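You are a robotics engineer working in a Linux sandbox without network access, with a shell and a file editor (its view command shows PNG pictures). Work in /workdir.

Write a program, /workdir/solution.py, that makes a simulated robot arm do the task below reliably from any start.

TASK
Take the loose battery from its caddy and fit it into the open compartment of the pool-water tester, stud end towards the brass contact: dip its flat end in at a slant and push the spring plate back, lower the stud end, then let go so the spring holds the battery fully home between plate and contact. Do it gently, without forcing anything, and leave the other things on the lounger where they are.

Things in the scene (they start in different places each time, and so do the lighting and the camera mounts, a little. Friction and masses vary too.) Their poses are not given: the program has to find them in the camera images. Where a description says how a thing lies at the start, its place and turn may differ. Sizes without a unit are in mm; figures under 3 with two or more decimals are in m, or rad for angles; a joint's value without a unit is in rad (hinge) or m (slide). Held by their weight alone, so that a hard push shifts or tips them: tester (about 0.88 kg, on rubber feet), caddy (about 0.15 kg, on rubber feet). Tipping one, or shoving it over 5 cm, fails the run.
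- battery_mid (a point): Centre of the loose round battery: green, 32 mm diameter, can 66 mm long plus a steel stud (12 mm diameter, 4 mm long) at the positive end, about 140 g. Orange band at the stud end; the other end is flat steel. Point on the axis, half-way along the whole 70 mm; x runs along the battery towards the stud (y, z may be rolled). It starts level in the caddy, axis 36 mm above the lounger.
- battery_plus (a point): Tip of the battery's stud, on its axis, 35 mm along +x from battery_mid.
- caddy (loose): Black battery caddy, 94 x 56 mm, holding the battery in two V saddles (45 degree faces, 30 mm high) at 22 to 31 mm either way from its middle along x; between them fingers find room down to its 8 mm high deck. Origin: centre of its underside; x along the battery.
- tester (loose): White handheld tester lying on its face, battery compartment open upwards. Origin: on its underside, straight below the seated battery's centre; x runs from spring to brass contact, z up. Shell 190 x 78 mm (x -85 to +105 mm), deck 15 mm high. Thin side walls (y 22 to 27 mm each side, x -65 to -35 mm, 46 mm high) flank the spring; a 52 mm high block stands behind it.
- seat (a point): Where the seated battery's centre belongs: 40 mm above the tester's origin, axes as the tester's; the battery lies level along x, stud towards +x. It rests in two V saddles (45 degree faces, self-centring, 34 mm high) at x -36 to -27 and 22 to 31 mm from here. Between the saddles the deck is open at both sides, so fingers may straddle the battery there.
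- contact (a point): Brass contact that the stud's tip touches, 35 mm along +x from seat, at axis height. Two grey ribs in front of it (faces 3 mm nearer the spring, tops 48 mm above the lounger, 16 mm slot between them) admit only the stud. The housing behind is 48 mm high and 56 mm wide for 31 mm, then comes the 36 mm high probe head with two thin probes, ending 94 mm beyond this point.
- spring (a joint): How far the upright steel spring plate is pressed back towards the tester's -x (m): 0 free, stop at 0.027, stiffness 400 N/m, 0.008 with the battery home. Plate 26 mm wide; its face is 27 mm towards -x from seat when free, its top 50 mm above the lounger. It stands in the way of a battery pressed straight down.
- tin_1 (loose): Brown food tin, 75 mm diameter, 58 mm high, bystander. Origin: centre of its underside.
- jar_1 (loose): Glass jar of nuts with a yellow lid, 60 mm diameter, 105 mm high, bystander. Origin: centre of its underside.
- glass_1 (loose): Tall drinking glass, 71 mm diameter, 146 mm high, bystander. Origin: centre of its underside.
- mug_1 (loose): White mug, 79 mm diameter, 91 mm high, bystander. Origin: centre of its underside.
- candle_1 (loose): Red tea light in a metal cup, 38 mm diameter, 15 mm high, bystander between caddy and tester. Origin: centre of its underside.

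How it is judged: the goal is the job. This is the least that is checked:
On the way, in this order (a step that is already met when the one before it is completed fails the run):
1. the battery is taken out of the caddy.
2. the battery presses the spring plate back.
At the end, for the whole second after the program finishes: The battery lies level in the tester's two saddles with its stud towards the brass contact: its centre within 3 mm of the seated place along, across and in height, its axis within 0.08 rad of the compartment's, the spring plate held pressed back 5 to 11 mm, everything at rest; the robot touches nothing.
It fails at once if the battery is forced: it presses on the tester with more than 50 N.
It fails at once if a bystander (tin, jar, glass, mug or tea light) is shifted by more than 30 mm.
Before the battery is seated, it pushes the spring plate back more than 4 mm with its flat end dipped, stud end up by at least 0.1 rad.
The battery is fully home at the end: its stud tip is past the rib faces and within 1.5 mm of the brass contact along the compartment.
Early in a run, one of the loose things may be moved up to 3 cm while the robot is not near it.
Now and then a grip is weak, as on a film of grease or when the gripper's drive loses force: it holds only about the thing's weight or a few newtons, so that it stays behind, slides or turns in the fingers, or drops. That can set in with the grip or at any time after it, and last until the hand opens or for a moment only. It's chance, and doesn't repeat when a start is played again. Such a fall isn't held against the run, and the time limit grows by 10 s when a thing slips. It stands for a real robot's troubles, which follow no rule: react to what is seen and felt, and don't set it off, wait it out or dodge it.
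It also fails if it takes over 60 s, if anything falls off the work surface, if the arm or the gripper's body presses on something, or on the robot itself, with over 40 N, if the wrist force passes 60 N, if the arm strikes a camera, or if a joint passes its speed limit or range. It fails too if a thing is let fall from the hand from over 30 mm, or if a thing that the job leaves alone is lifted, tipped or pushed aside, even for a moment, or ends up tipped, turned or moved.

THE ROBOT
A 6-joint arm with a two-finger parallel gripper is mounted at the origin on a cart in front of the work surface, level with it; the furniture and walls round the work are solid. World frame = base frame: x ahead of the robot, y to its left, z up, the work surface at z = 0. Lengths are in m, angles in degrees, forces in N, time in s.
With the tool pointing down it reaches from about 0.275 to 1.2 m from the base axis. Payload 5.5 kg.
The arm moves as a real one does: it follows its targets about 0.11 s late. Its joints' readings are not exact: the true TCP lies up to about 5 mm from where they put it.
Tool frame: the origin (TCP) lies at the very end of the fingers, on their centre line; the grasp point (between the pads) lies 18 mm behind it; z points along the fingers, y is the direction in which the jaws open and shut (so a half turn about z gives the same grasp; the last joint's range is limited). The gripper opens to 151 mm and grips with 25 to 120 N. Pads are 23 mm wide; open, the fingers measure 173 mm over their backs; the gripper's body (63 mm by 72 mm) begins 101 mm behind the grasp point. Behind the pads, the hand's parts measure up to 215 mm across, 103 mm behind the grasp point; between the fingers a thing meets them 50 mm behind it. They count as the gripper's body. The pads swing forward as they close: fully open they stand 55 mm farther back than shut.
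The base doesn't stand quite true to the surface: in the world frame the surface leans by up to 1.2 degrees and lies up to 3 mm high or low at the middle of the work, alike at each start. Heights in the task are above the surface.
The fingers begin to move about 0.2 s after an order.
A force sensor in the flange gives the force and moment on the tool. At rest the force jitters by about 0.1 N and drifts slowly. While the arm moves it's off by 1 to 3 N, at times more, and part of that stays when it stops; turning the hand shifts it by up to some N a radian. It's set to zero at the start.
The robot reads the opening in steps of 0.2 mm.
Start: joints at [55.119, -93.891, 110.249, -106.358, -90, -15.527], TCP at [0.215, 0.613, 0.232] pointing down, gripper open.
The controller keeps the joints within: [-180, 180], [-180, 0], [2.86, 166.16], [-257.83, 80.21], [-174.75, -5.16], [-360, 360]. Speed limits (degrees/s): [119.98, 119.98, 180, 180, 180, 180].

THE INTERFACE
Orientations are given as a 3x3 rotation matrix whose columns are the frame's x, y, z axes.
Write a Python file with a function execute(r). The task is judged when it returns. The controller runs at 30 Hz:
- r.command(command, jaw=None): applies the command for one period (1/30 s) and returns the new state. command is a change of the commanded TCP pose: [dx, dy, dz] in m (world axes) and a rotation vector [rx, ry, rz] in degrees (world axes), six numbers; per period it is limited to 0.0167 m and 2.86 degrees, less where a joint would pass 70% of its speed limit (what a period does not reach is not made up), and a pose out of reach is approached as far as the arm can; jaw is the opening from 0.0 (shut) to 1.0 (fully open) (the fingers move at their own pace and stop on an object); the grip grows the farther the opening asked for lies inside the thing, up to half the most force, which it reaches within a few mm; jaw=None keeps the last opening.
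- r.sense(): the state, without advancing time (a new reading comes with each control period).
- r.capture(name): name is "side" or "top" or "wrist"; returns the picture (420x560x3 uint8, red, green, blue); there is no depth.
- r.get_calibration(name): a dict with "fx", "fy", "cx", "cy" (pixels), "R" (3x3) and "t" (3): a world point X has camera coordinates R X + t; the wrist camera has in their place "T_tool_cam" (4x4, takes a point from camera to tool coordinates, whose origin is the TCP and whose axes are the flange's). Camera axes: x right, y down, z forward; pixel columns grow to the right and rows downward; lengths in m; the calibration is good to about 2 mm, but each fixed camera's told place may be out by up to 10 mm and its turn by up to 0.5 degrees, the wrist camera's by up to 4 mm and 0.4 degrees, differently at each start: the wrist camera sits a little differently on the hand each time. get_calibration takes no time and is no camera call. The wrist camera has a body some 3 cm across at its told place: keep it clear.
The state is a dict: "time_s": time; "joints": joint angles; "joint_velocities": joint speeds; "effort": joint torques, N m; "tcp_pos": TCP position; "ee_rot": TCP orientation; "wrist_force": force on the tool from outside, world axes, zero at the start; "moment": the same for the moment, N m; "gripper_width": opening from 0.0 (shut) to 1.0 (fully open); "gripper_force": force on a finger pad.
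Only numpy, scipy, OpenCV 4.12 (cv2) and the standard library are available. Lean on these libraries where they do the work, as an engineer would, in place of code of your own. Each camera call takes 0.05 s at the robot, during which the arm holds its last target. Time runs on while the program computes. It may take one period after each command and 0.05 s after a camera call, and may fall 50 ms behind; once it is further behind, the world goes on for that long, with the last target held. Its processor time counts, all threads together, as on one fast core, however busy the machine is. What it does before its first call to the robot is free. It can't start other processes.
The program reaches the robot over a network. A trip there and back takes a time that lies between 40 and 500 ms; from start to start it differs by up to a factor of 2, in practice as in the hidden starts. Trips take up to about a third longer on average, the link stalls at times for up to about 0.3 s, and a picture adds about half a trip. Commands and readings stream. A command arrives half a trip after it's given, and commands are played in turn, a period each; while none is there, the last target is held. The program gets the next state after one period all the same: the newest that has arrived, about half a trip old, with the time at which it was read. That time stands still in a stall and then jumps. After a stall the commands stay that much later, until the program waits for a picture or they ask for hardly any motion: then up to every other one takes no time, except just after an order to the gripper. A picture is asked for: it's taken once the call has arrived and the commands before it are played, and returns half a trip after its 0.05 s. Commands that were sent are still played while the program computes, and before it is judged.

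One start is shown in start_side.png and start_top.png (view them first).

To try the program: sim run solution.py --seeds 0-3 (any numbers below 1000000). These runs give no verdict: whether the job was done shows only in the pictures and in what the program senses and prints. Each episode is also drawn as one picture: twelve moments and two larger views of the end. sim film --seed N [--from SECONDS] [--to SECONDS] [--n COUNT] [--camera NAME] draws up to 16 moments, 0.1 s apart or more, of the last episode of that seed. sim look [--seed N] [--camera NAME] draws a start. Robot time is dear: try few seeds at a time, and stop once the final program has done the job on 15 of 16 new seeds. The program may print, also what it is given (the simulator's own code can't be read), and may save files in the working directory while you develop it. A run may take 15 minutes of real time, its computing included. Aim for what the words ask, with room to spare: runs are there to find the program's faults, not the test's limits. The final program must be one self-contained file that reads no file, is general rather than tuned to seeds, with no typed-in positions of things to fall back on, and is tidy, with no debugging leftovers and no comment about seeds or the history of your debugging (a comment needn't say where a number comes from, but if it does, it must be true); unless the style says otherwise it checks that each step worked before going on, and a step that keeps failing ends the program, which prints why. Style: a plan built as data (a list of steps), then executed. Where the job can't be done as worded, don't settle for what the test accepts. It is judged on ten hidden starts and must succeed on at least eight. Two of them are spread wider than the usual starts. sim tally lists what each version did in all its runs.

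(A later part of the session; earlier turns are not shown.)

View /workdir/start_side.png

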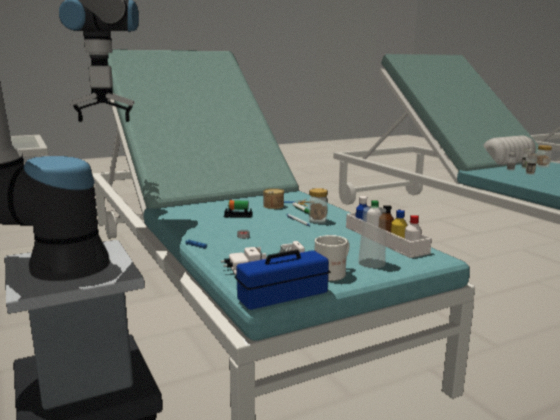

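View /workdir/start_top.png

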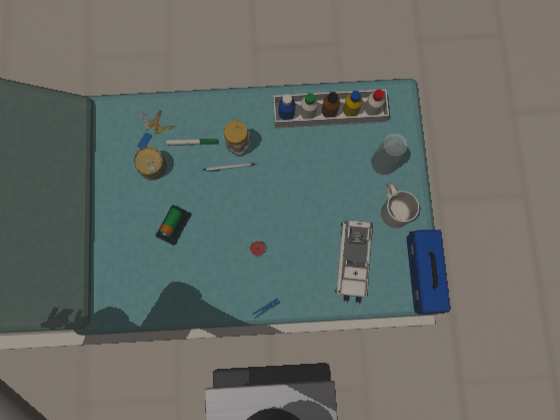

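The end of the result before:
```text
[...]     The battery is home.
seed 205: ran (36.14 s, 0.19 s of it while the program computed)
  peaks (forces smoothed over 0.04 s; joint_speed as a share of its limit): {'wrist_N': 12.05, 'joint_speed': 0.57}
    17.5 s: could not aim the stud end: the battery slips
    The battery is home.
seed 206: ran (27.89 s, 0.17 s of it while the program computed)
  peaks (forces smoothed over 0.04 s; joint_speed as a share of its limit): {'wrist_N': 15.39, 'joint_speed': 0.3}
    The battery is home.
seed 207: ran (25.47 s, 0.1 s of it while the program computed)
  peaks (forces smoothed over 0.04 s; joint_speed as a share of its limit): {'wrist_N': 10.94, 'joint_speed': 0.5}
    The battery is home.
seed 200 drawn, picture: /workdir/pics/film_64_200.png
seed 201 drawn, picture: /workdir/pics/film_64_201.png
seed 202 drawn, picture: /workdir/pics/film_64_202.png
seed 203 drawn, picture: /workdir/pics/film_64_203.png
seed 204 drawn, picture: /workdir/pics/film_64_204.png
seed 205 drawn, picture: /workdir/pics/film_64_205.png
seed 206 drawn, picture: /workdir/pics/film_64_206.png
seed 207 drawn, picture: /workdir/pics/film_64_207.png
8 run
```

```bash
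cd /workdir; sim run solution.py --seeds 208-215 | grep -v -e printed -e drawn; python3 -c "
import cv2,numpy as np,glob,os
F=[max(glob.glob(f'pics/film_*_{s}.png'),key=os.path.getmtime) for s in range(200,216)]
I=[cv2.imread(f) for f in F]
W=[cv2.resize(i[700:1060,210:390],None,fx=1.4,fy=1.4) for i in I]
cv2.imwrite('m.png',np.vstack([np.hstack(W[:8]),np.hstack(W[8:])]))
T=[i[740:1060,660:1120] for i in I]
cv2.imwrite('m2.png',np.vstack([np.hstack(T[k:k+4]) for k in range(0,16,4)]))"; sim tally solution.py
```

View /workdir/m.png

View /workdir/m2.png

```text
seed 208: ran (28.35 s)
  peaks (forces smoothed over 0.04 s; joint_speed as a share of its limit): {'wrist_N': 13.08, 'joint_speed': 0.35}
    The battery is home.
seed 209: ran (28.85 s, 0.12 s of it while the program computed)
  peaks (forces smoothed over 0.04 s; joint_speed as a share of its limit): {'wrist_N': 11.35, 'joint_speed': 0.68}
    The battery is home.
seed 210: ran (27.59 s, 0.05 s of it while the program computed)
  peaks (forces smoothed over 0.04 s; joint_speed as a share of its limit): {'wrist_N': 11.93, 'joint_speed': 0.54}
    The battery is home.
seed 211: ran (27.74 s, 0.18 s of it while the program computed)
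  peaks (forces smoothed over 0.04 s; joint_speed as a share of its limit): {'wrist_N': 12.36, 'joint_speed': 0.62}
    The battery is home.
seed 212: ran (27.12 s, 0.2 s of it while the program computed)
  peaks (forces smoothed over 0.04 s; joint_speed as a share of its limit): {'wrist_N': 12.68, 'joint_speed': 0.6}
    The battery is home.
seed 213: ran (29.57 s, 0.11 s of it while the program computed)
  peaks (forces smoothed over 0.04 s; joint_speed as a share of its limit): {'wrist_N': 9.96, 'joint_speed': 0.39}
    The battery is home.
seed 214: ran (26.09 s, 0.16 s of it while the program computed)
  peaks (forces smoothed over 0.04 s; joint_speed as a share of its limit): {'wrist_N': 13.09, 'joint_speed': 0.56}
    The battery is home.
seed 215: ran (25.94 s, 0.12 s of it while the program computed)
  peaks (forces smoothed over 0.04 s; joint_speed as a share of its limit): {'wrist_N': 10.94, 'joint_speed': 0.62}
    The battery is home.
8 run
versions 1-11: 39 runs
version 12, dev.py: 1 runs, on seeds 2; peak wrist force 18 N, highest fall 68 mm, largest shift of a thing to be left alone 0 mm
version 13, dev.py: 1 runs, on seeds 4; peak wrist force 61 N, highest fall 26 mm, largest shift of a thing to be left alone 0 mm
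version 14, dev.py: 1 runs, on seeds 6; peak wrist force 10 N, highest fall 0 mm, largest shift of a thing to be left alone 0 mm
version 15, dev.py: 1 runs, on seeds 4; peak wrist force 25 N, highest fall 23 mm, largest shift of a thing to be left alone 0 mm
version 16, dev.py: 1 runs, on seeds 6; peak wrist force 10 N, highest fall 6 mm, largest shift of a thing to be left alone 0 mm
version 17, dev.py: 1 runs, on seeds 2; peak wrist force 15 N, highest fall 2 mm, largest shift of a thing to be left alone 0 mm
version 18, dev.py: 1 runs, on seeds 6; peak wrist force 17 N, highest fall 4 mm, largest shift of a thing to be left alone 0 mm
version 19, dev.py: 1 runs, on seeds 2; peak wrist force 17 N, highest fall 3 mm, largest shift of a thing to be left alone 0 mm
version 20, dev.py: 1 runs, on seeds 4; peak wrist force 12 N, highest fall 26 mm, largest shift of a thing to be left alone 0 mm
version 21, dev.py: 7 runs, on seeds 7-13; peak wrist force 15 N, highest fall 0 mm, largest shift of a thing to be left alone 0 mm
version 22, dev.py: 1 runs, on seeds 10; peak wrist force 12 N, highest fall 0 mm, largest shift of a thing to be left alone 0 mm
version 23, solution.py as it stands: 16 runs, on seeds 200-215; peak wrist force 23 N, highest fall 0 mm, largest shift of a thing to be left alone 34 mm
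```

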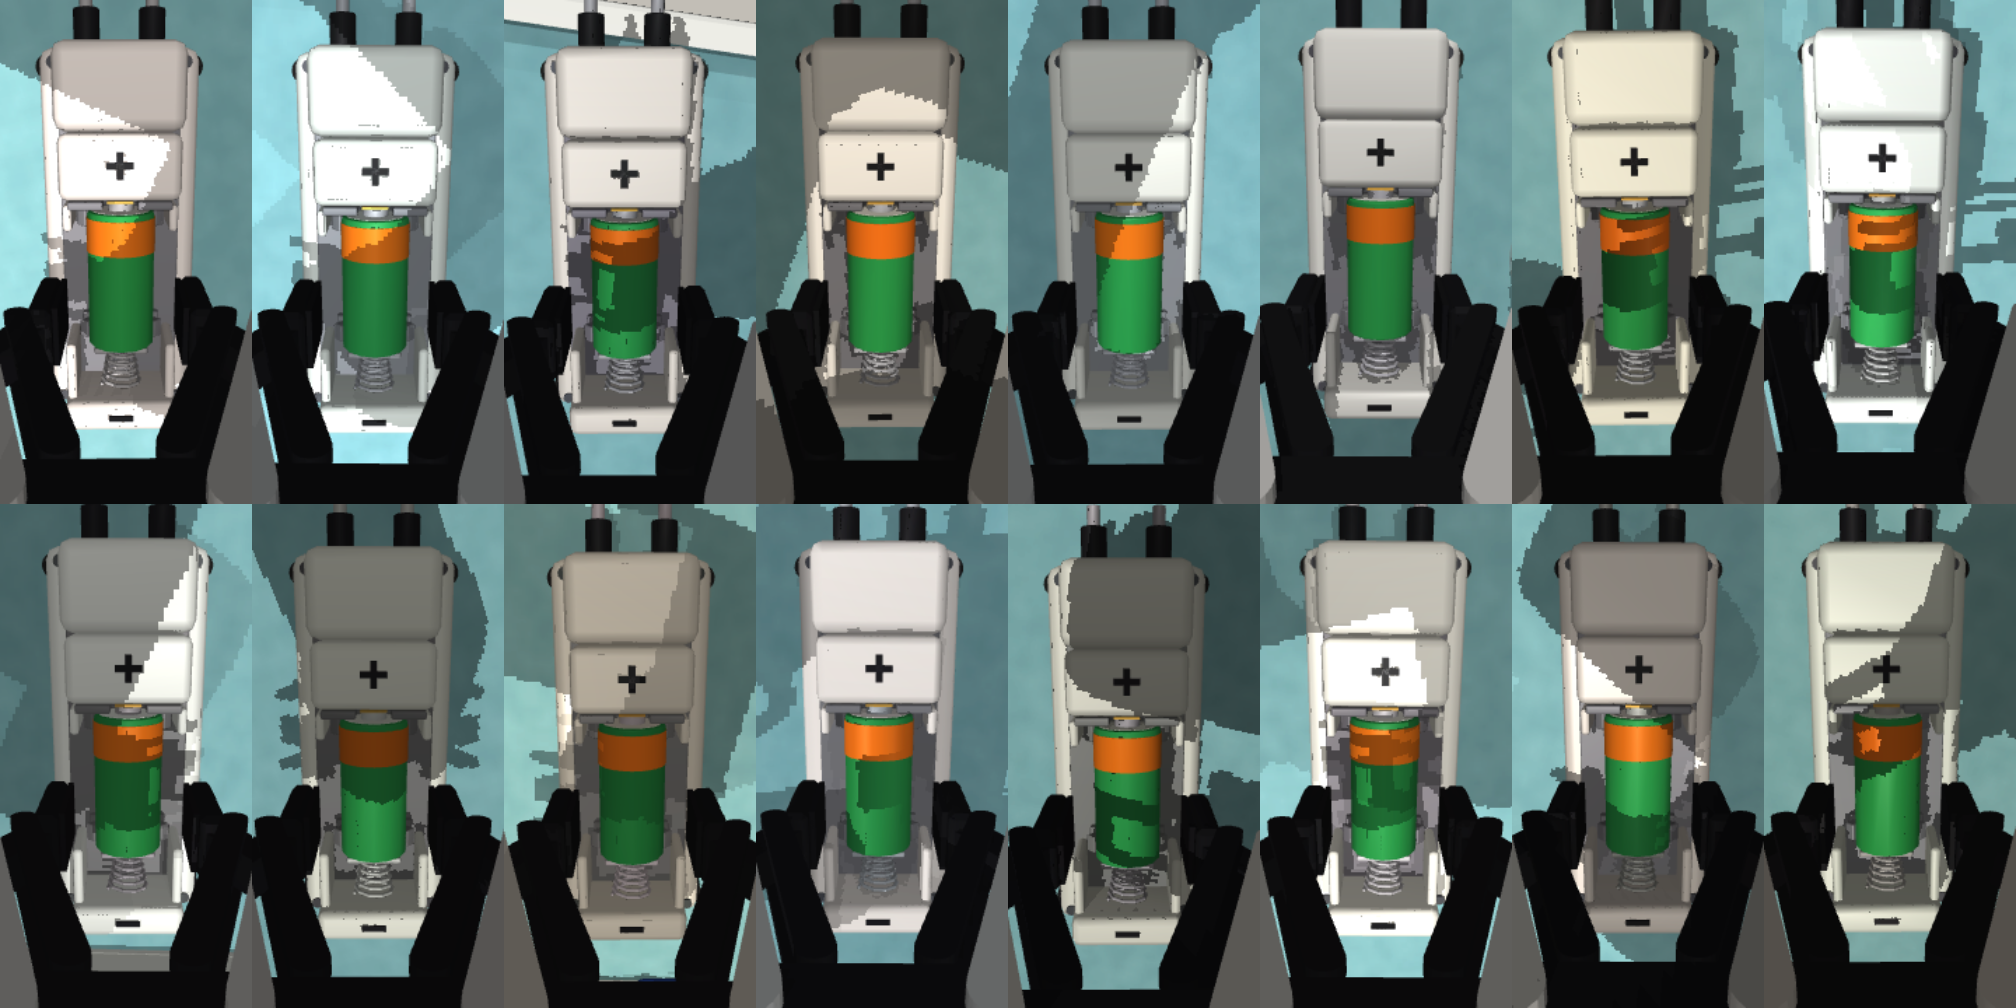

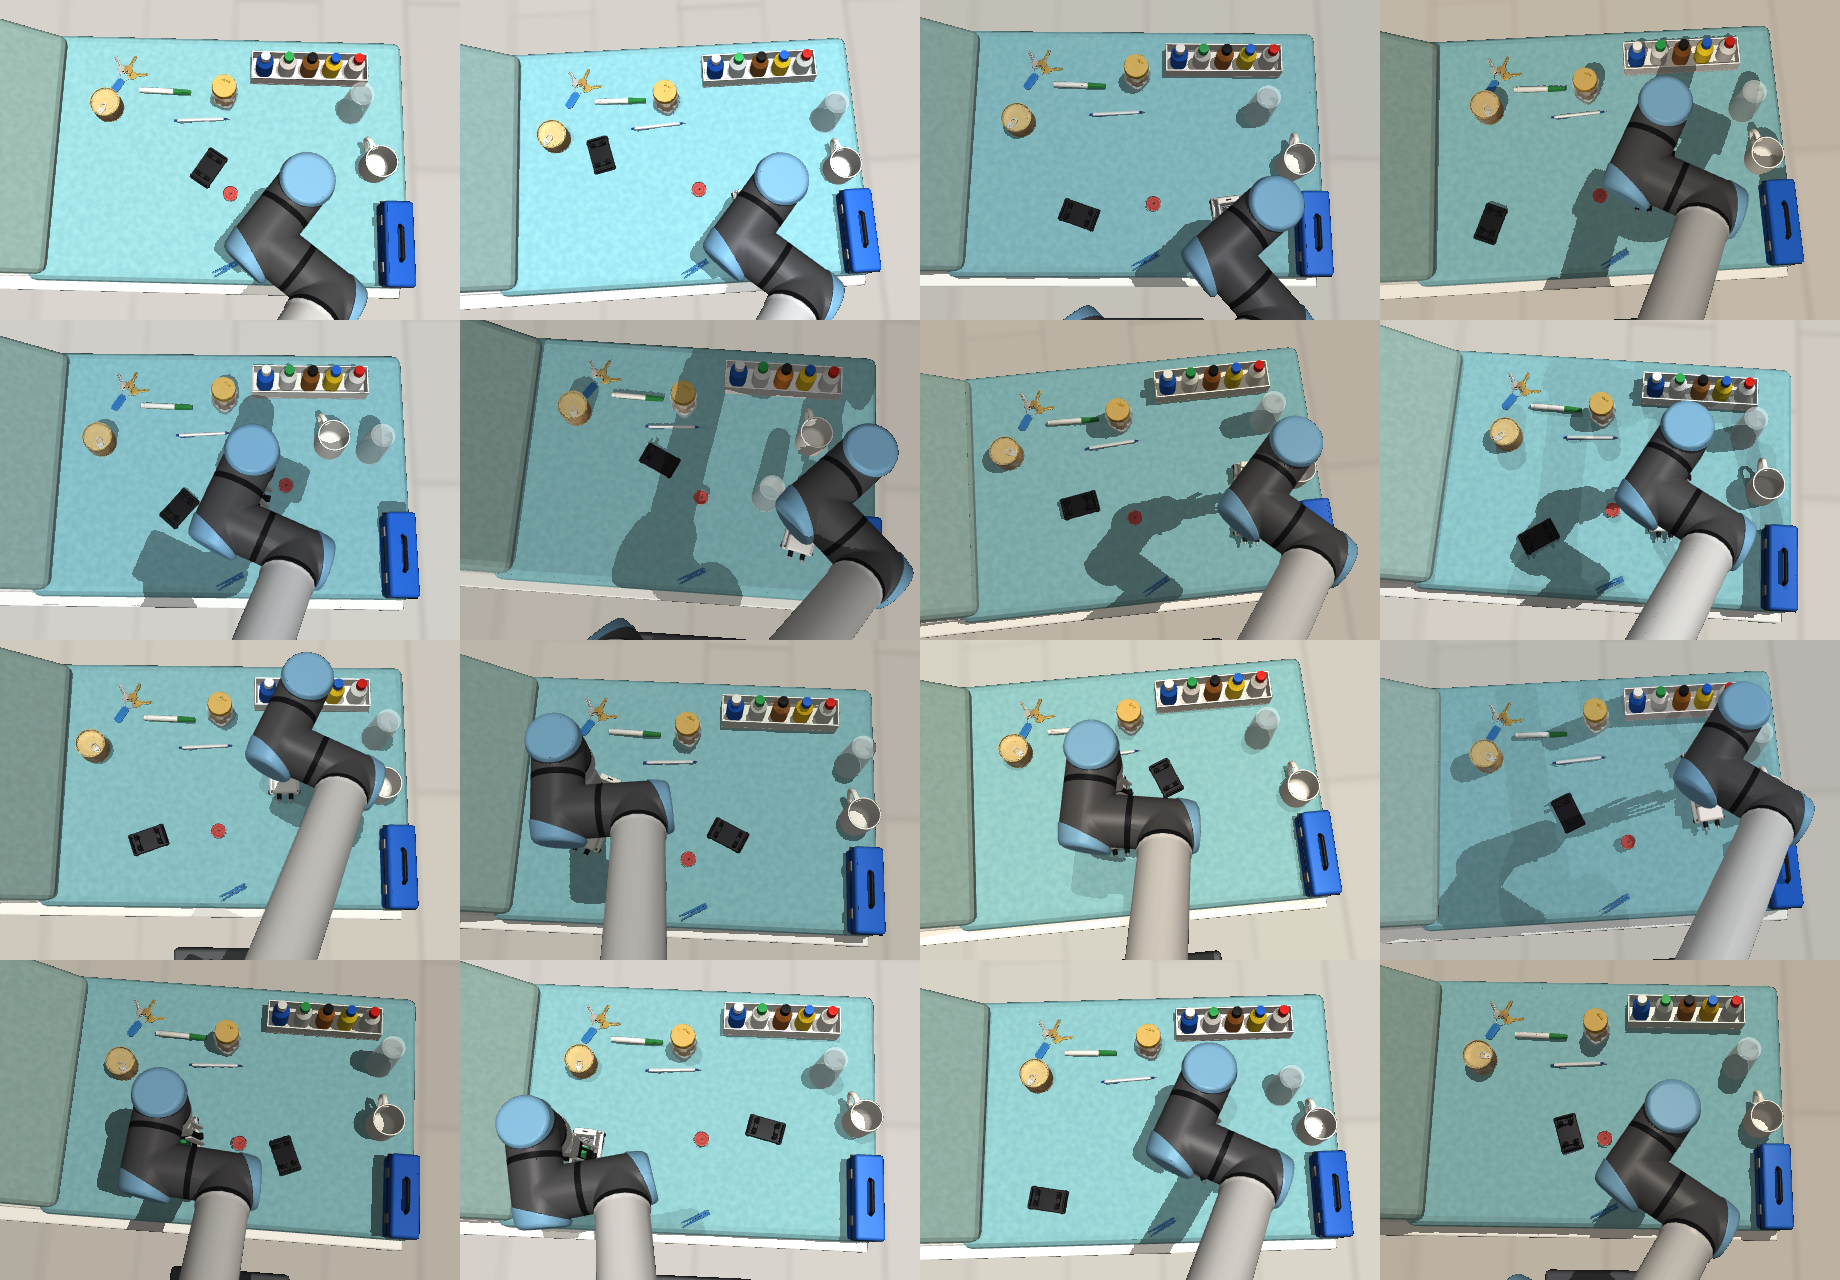

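```bash
cd /workdir; cp $(sim film --seed 205 --from 8 --to 14 --n 16 --camera side | cut -d' ' -f2) m.png; cp $(sim look --seed 205 --camera top | cut -d' ' -f2) m2.png
```

View /workdir/m.png

View /workdir/m2.png

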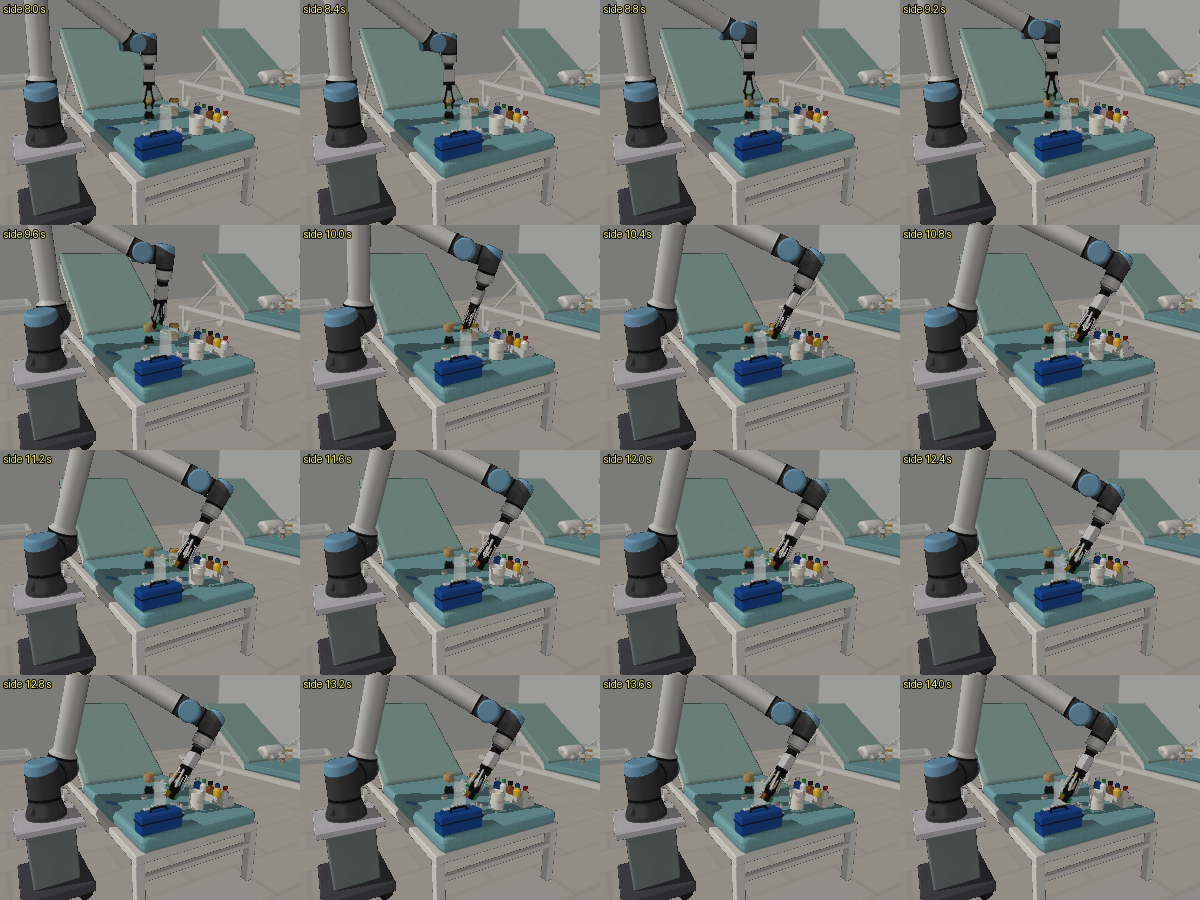

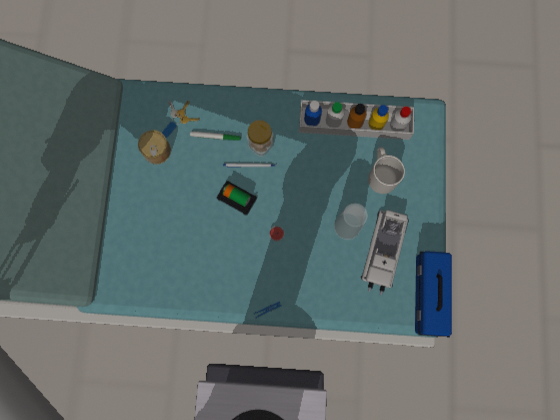

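```bash
cd /workdir; cp $(sim film --seed 205 --from 9.6 --to 12.6 --n 16 --camera wrist | cut -d' ' -f2) m.png;  cp $(sim film --seed 205 --from 12 --to 36 --n 16 --camera wrist | cut -d' ' -f2) m2.png
```

View /workdir/m.png

View /workdir/m2.png

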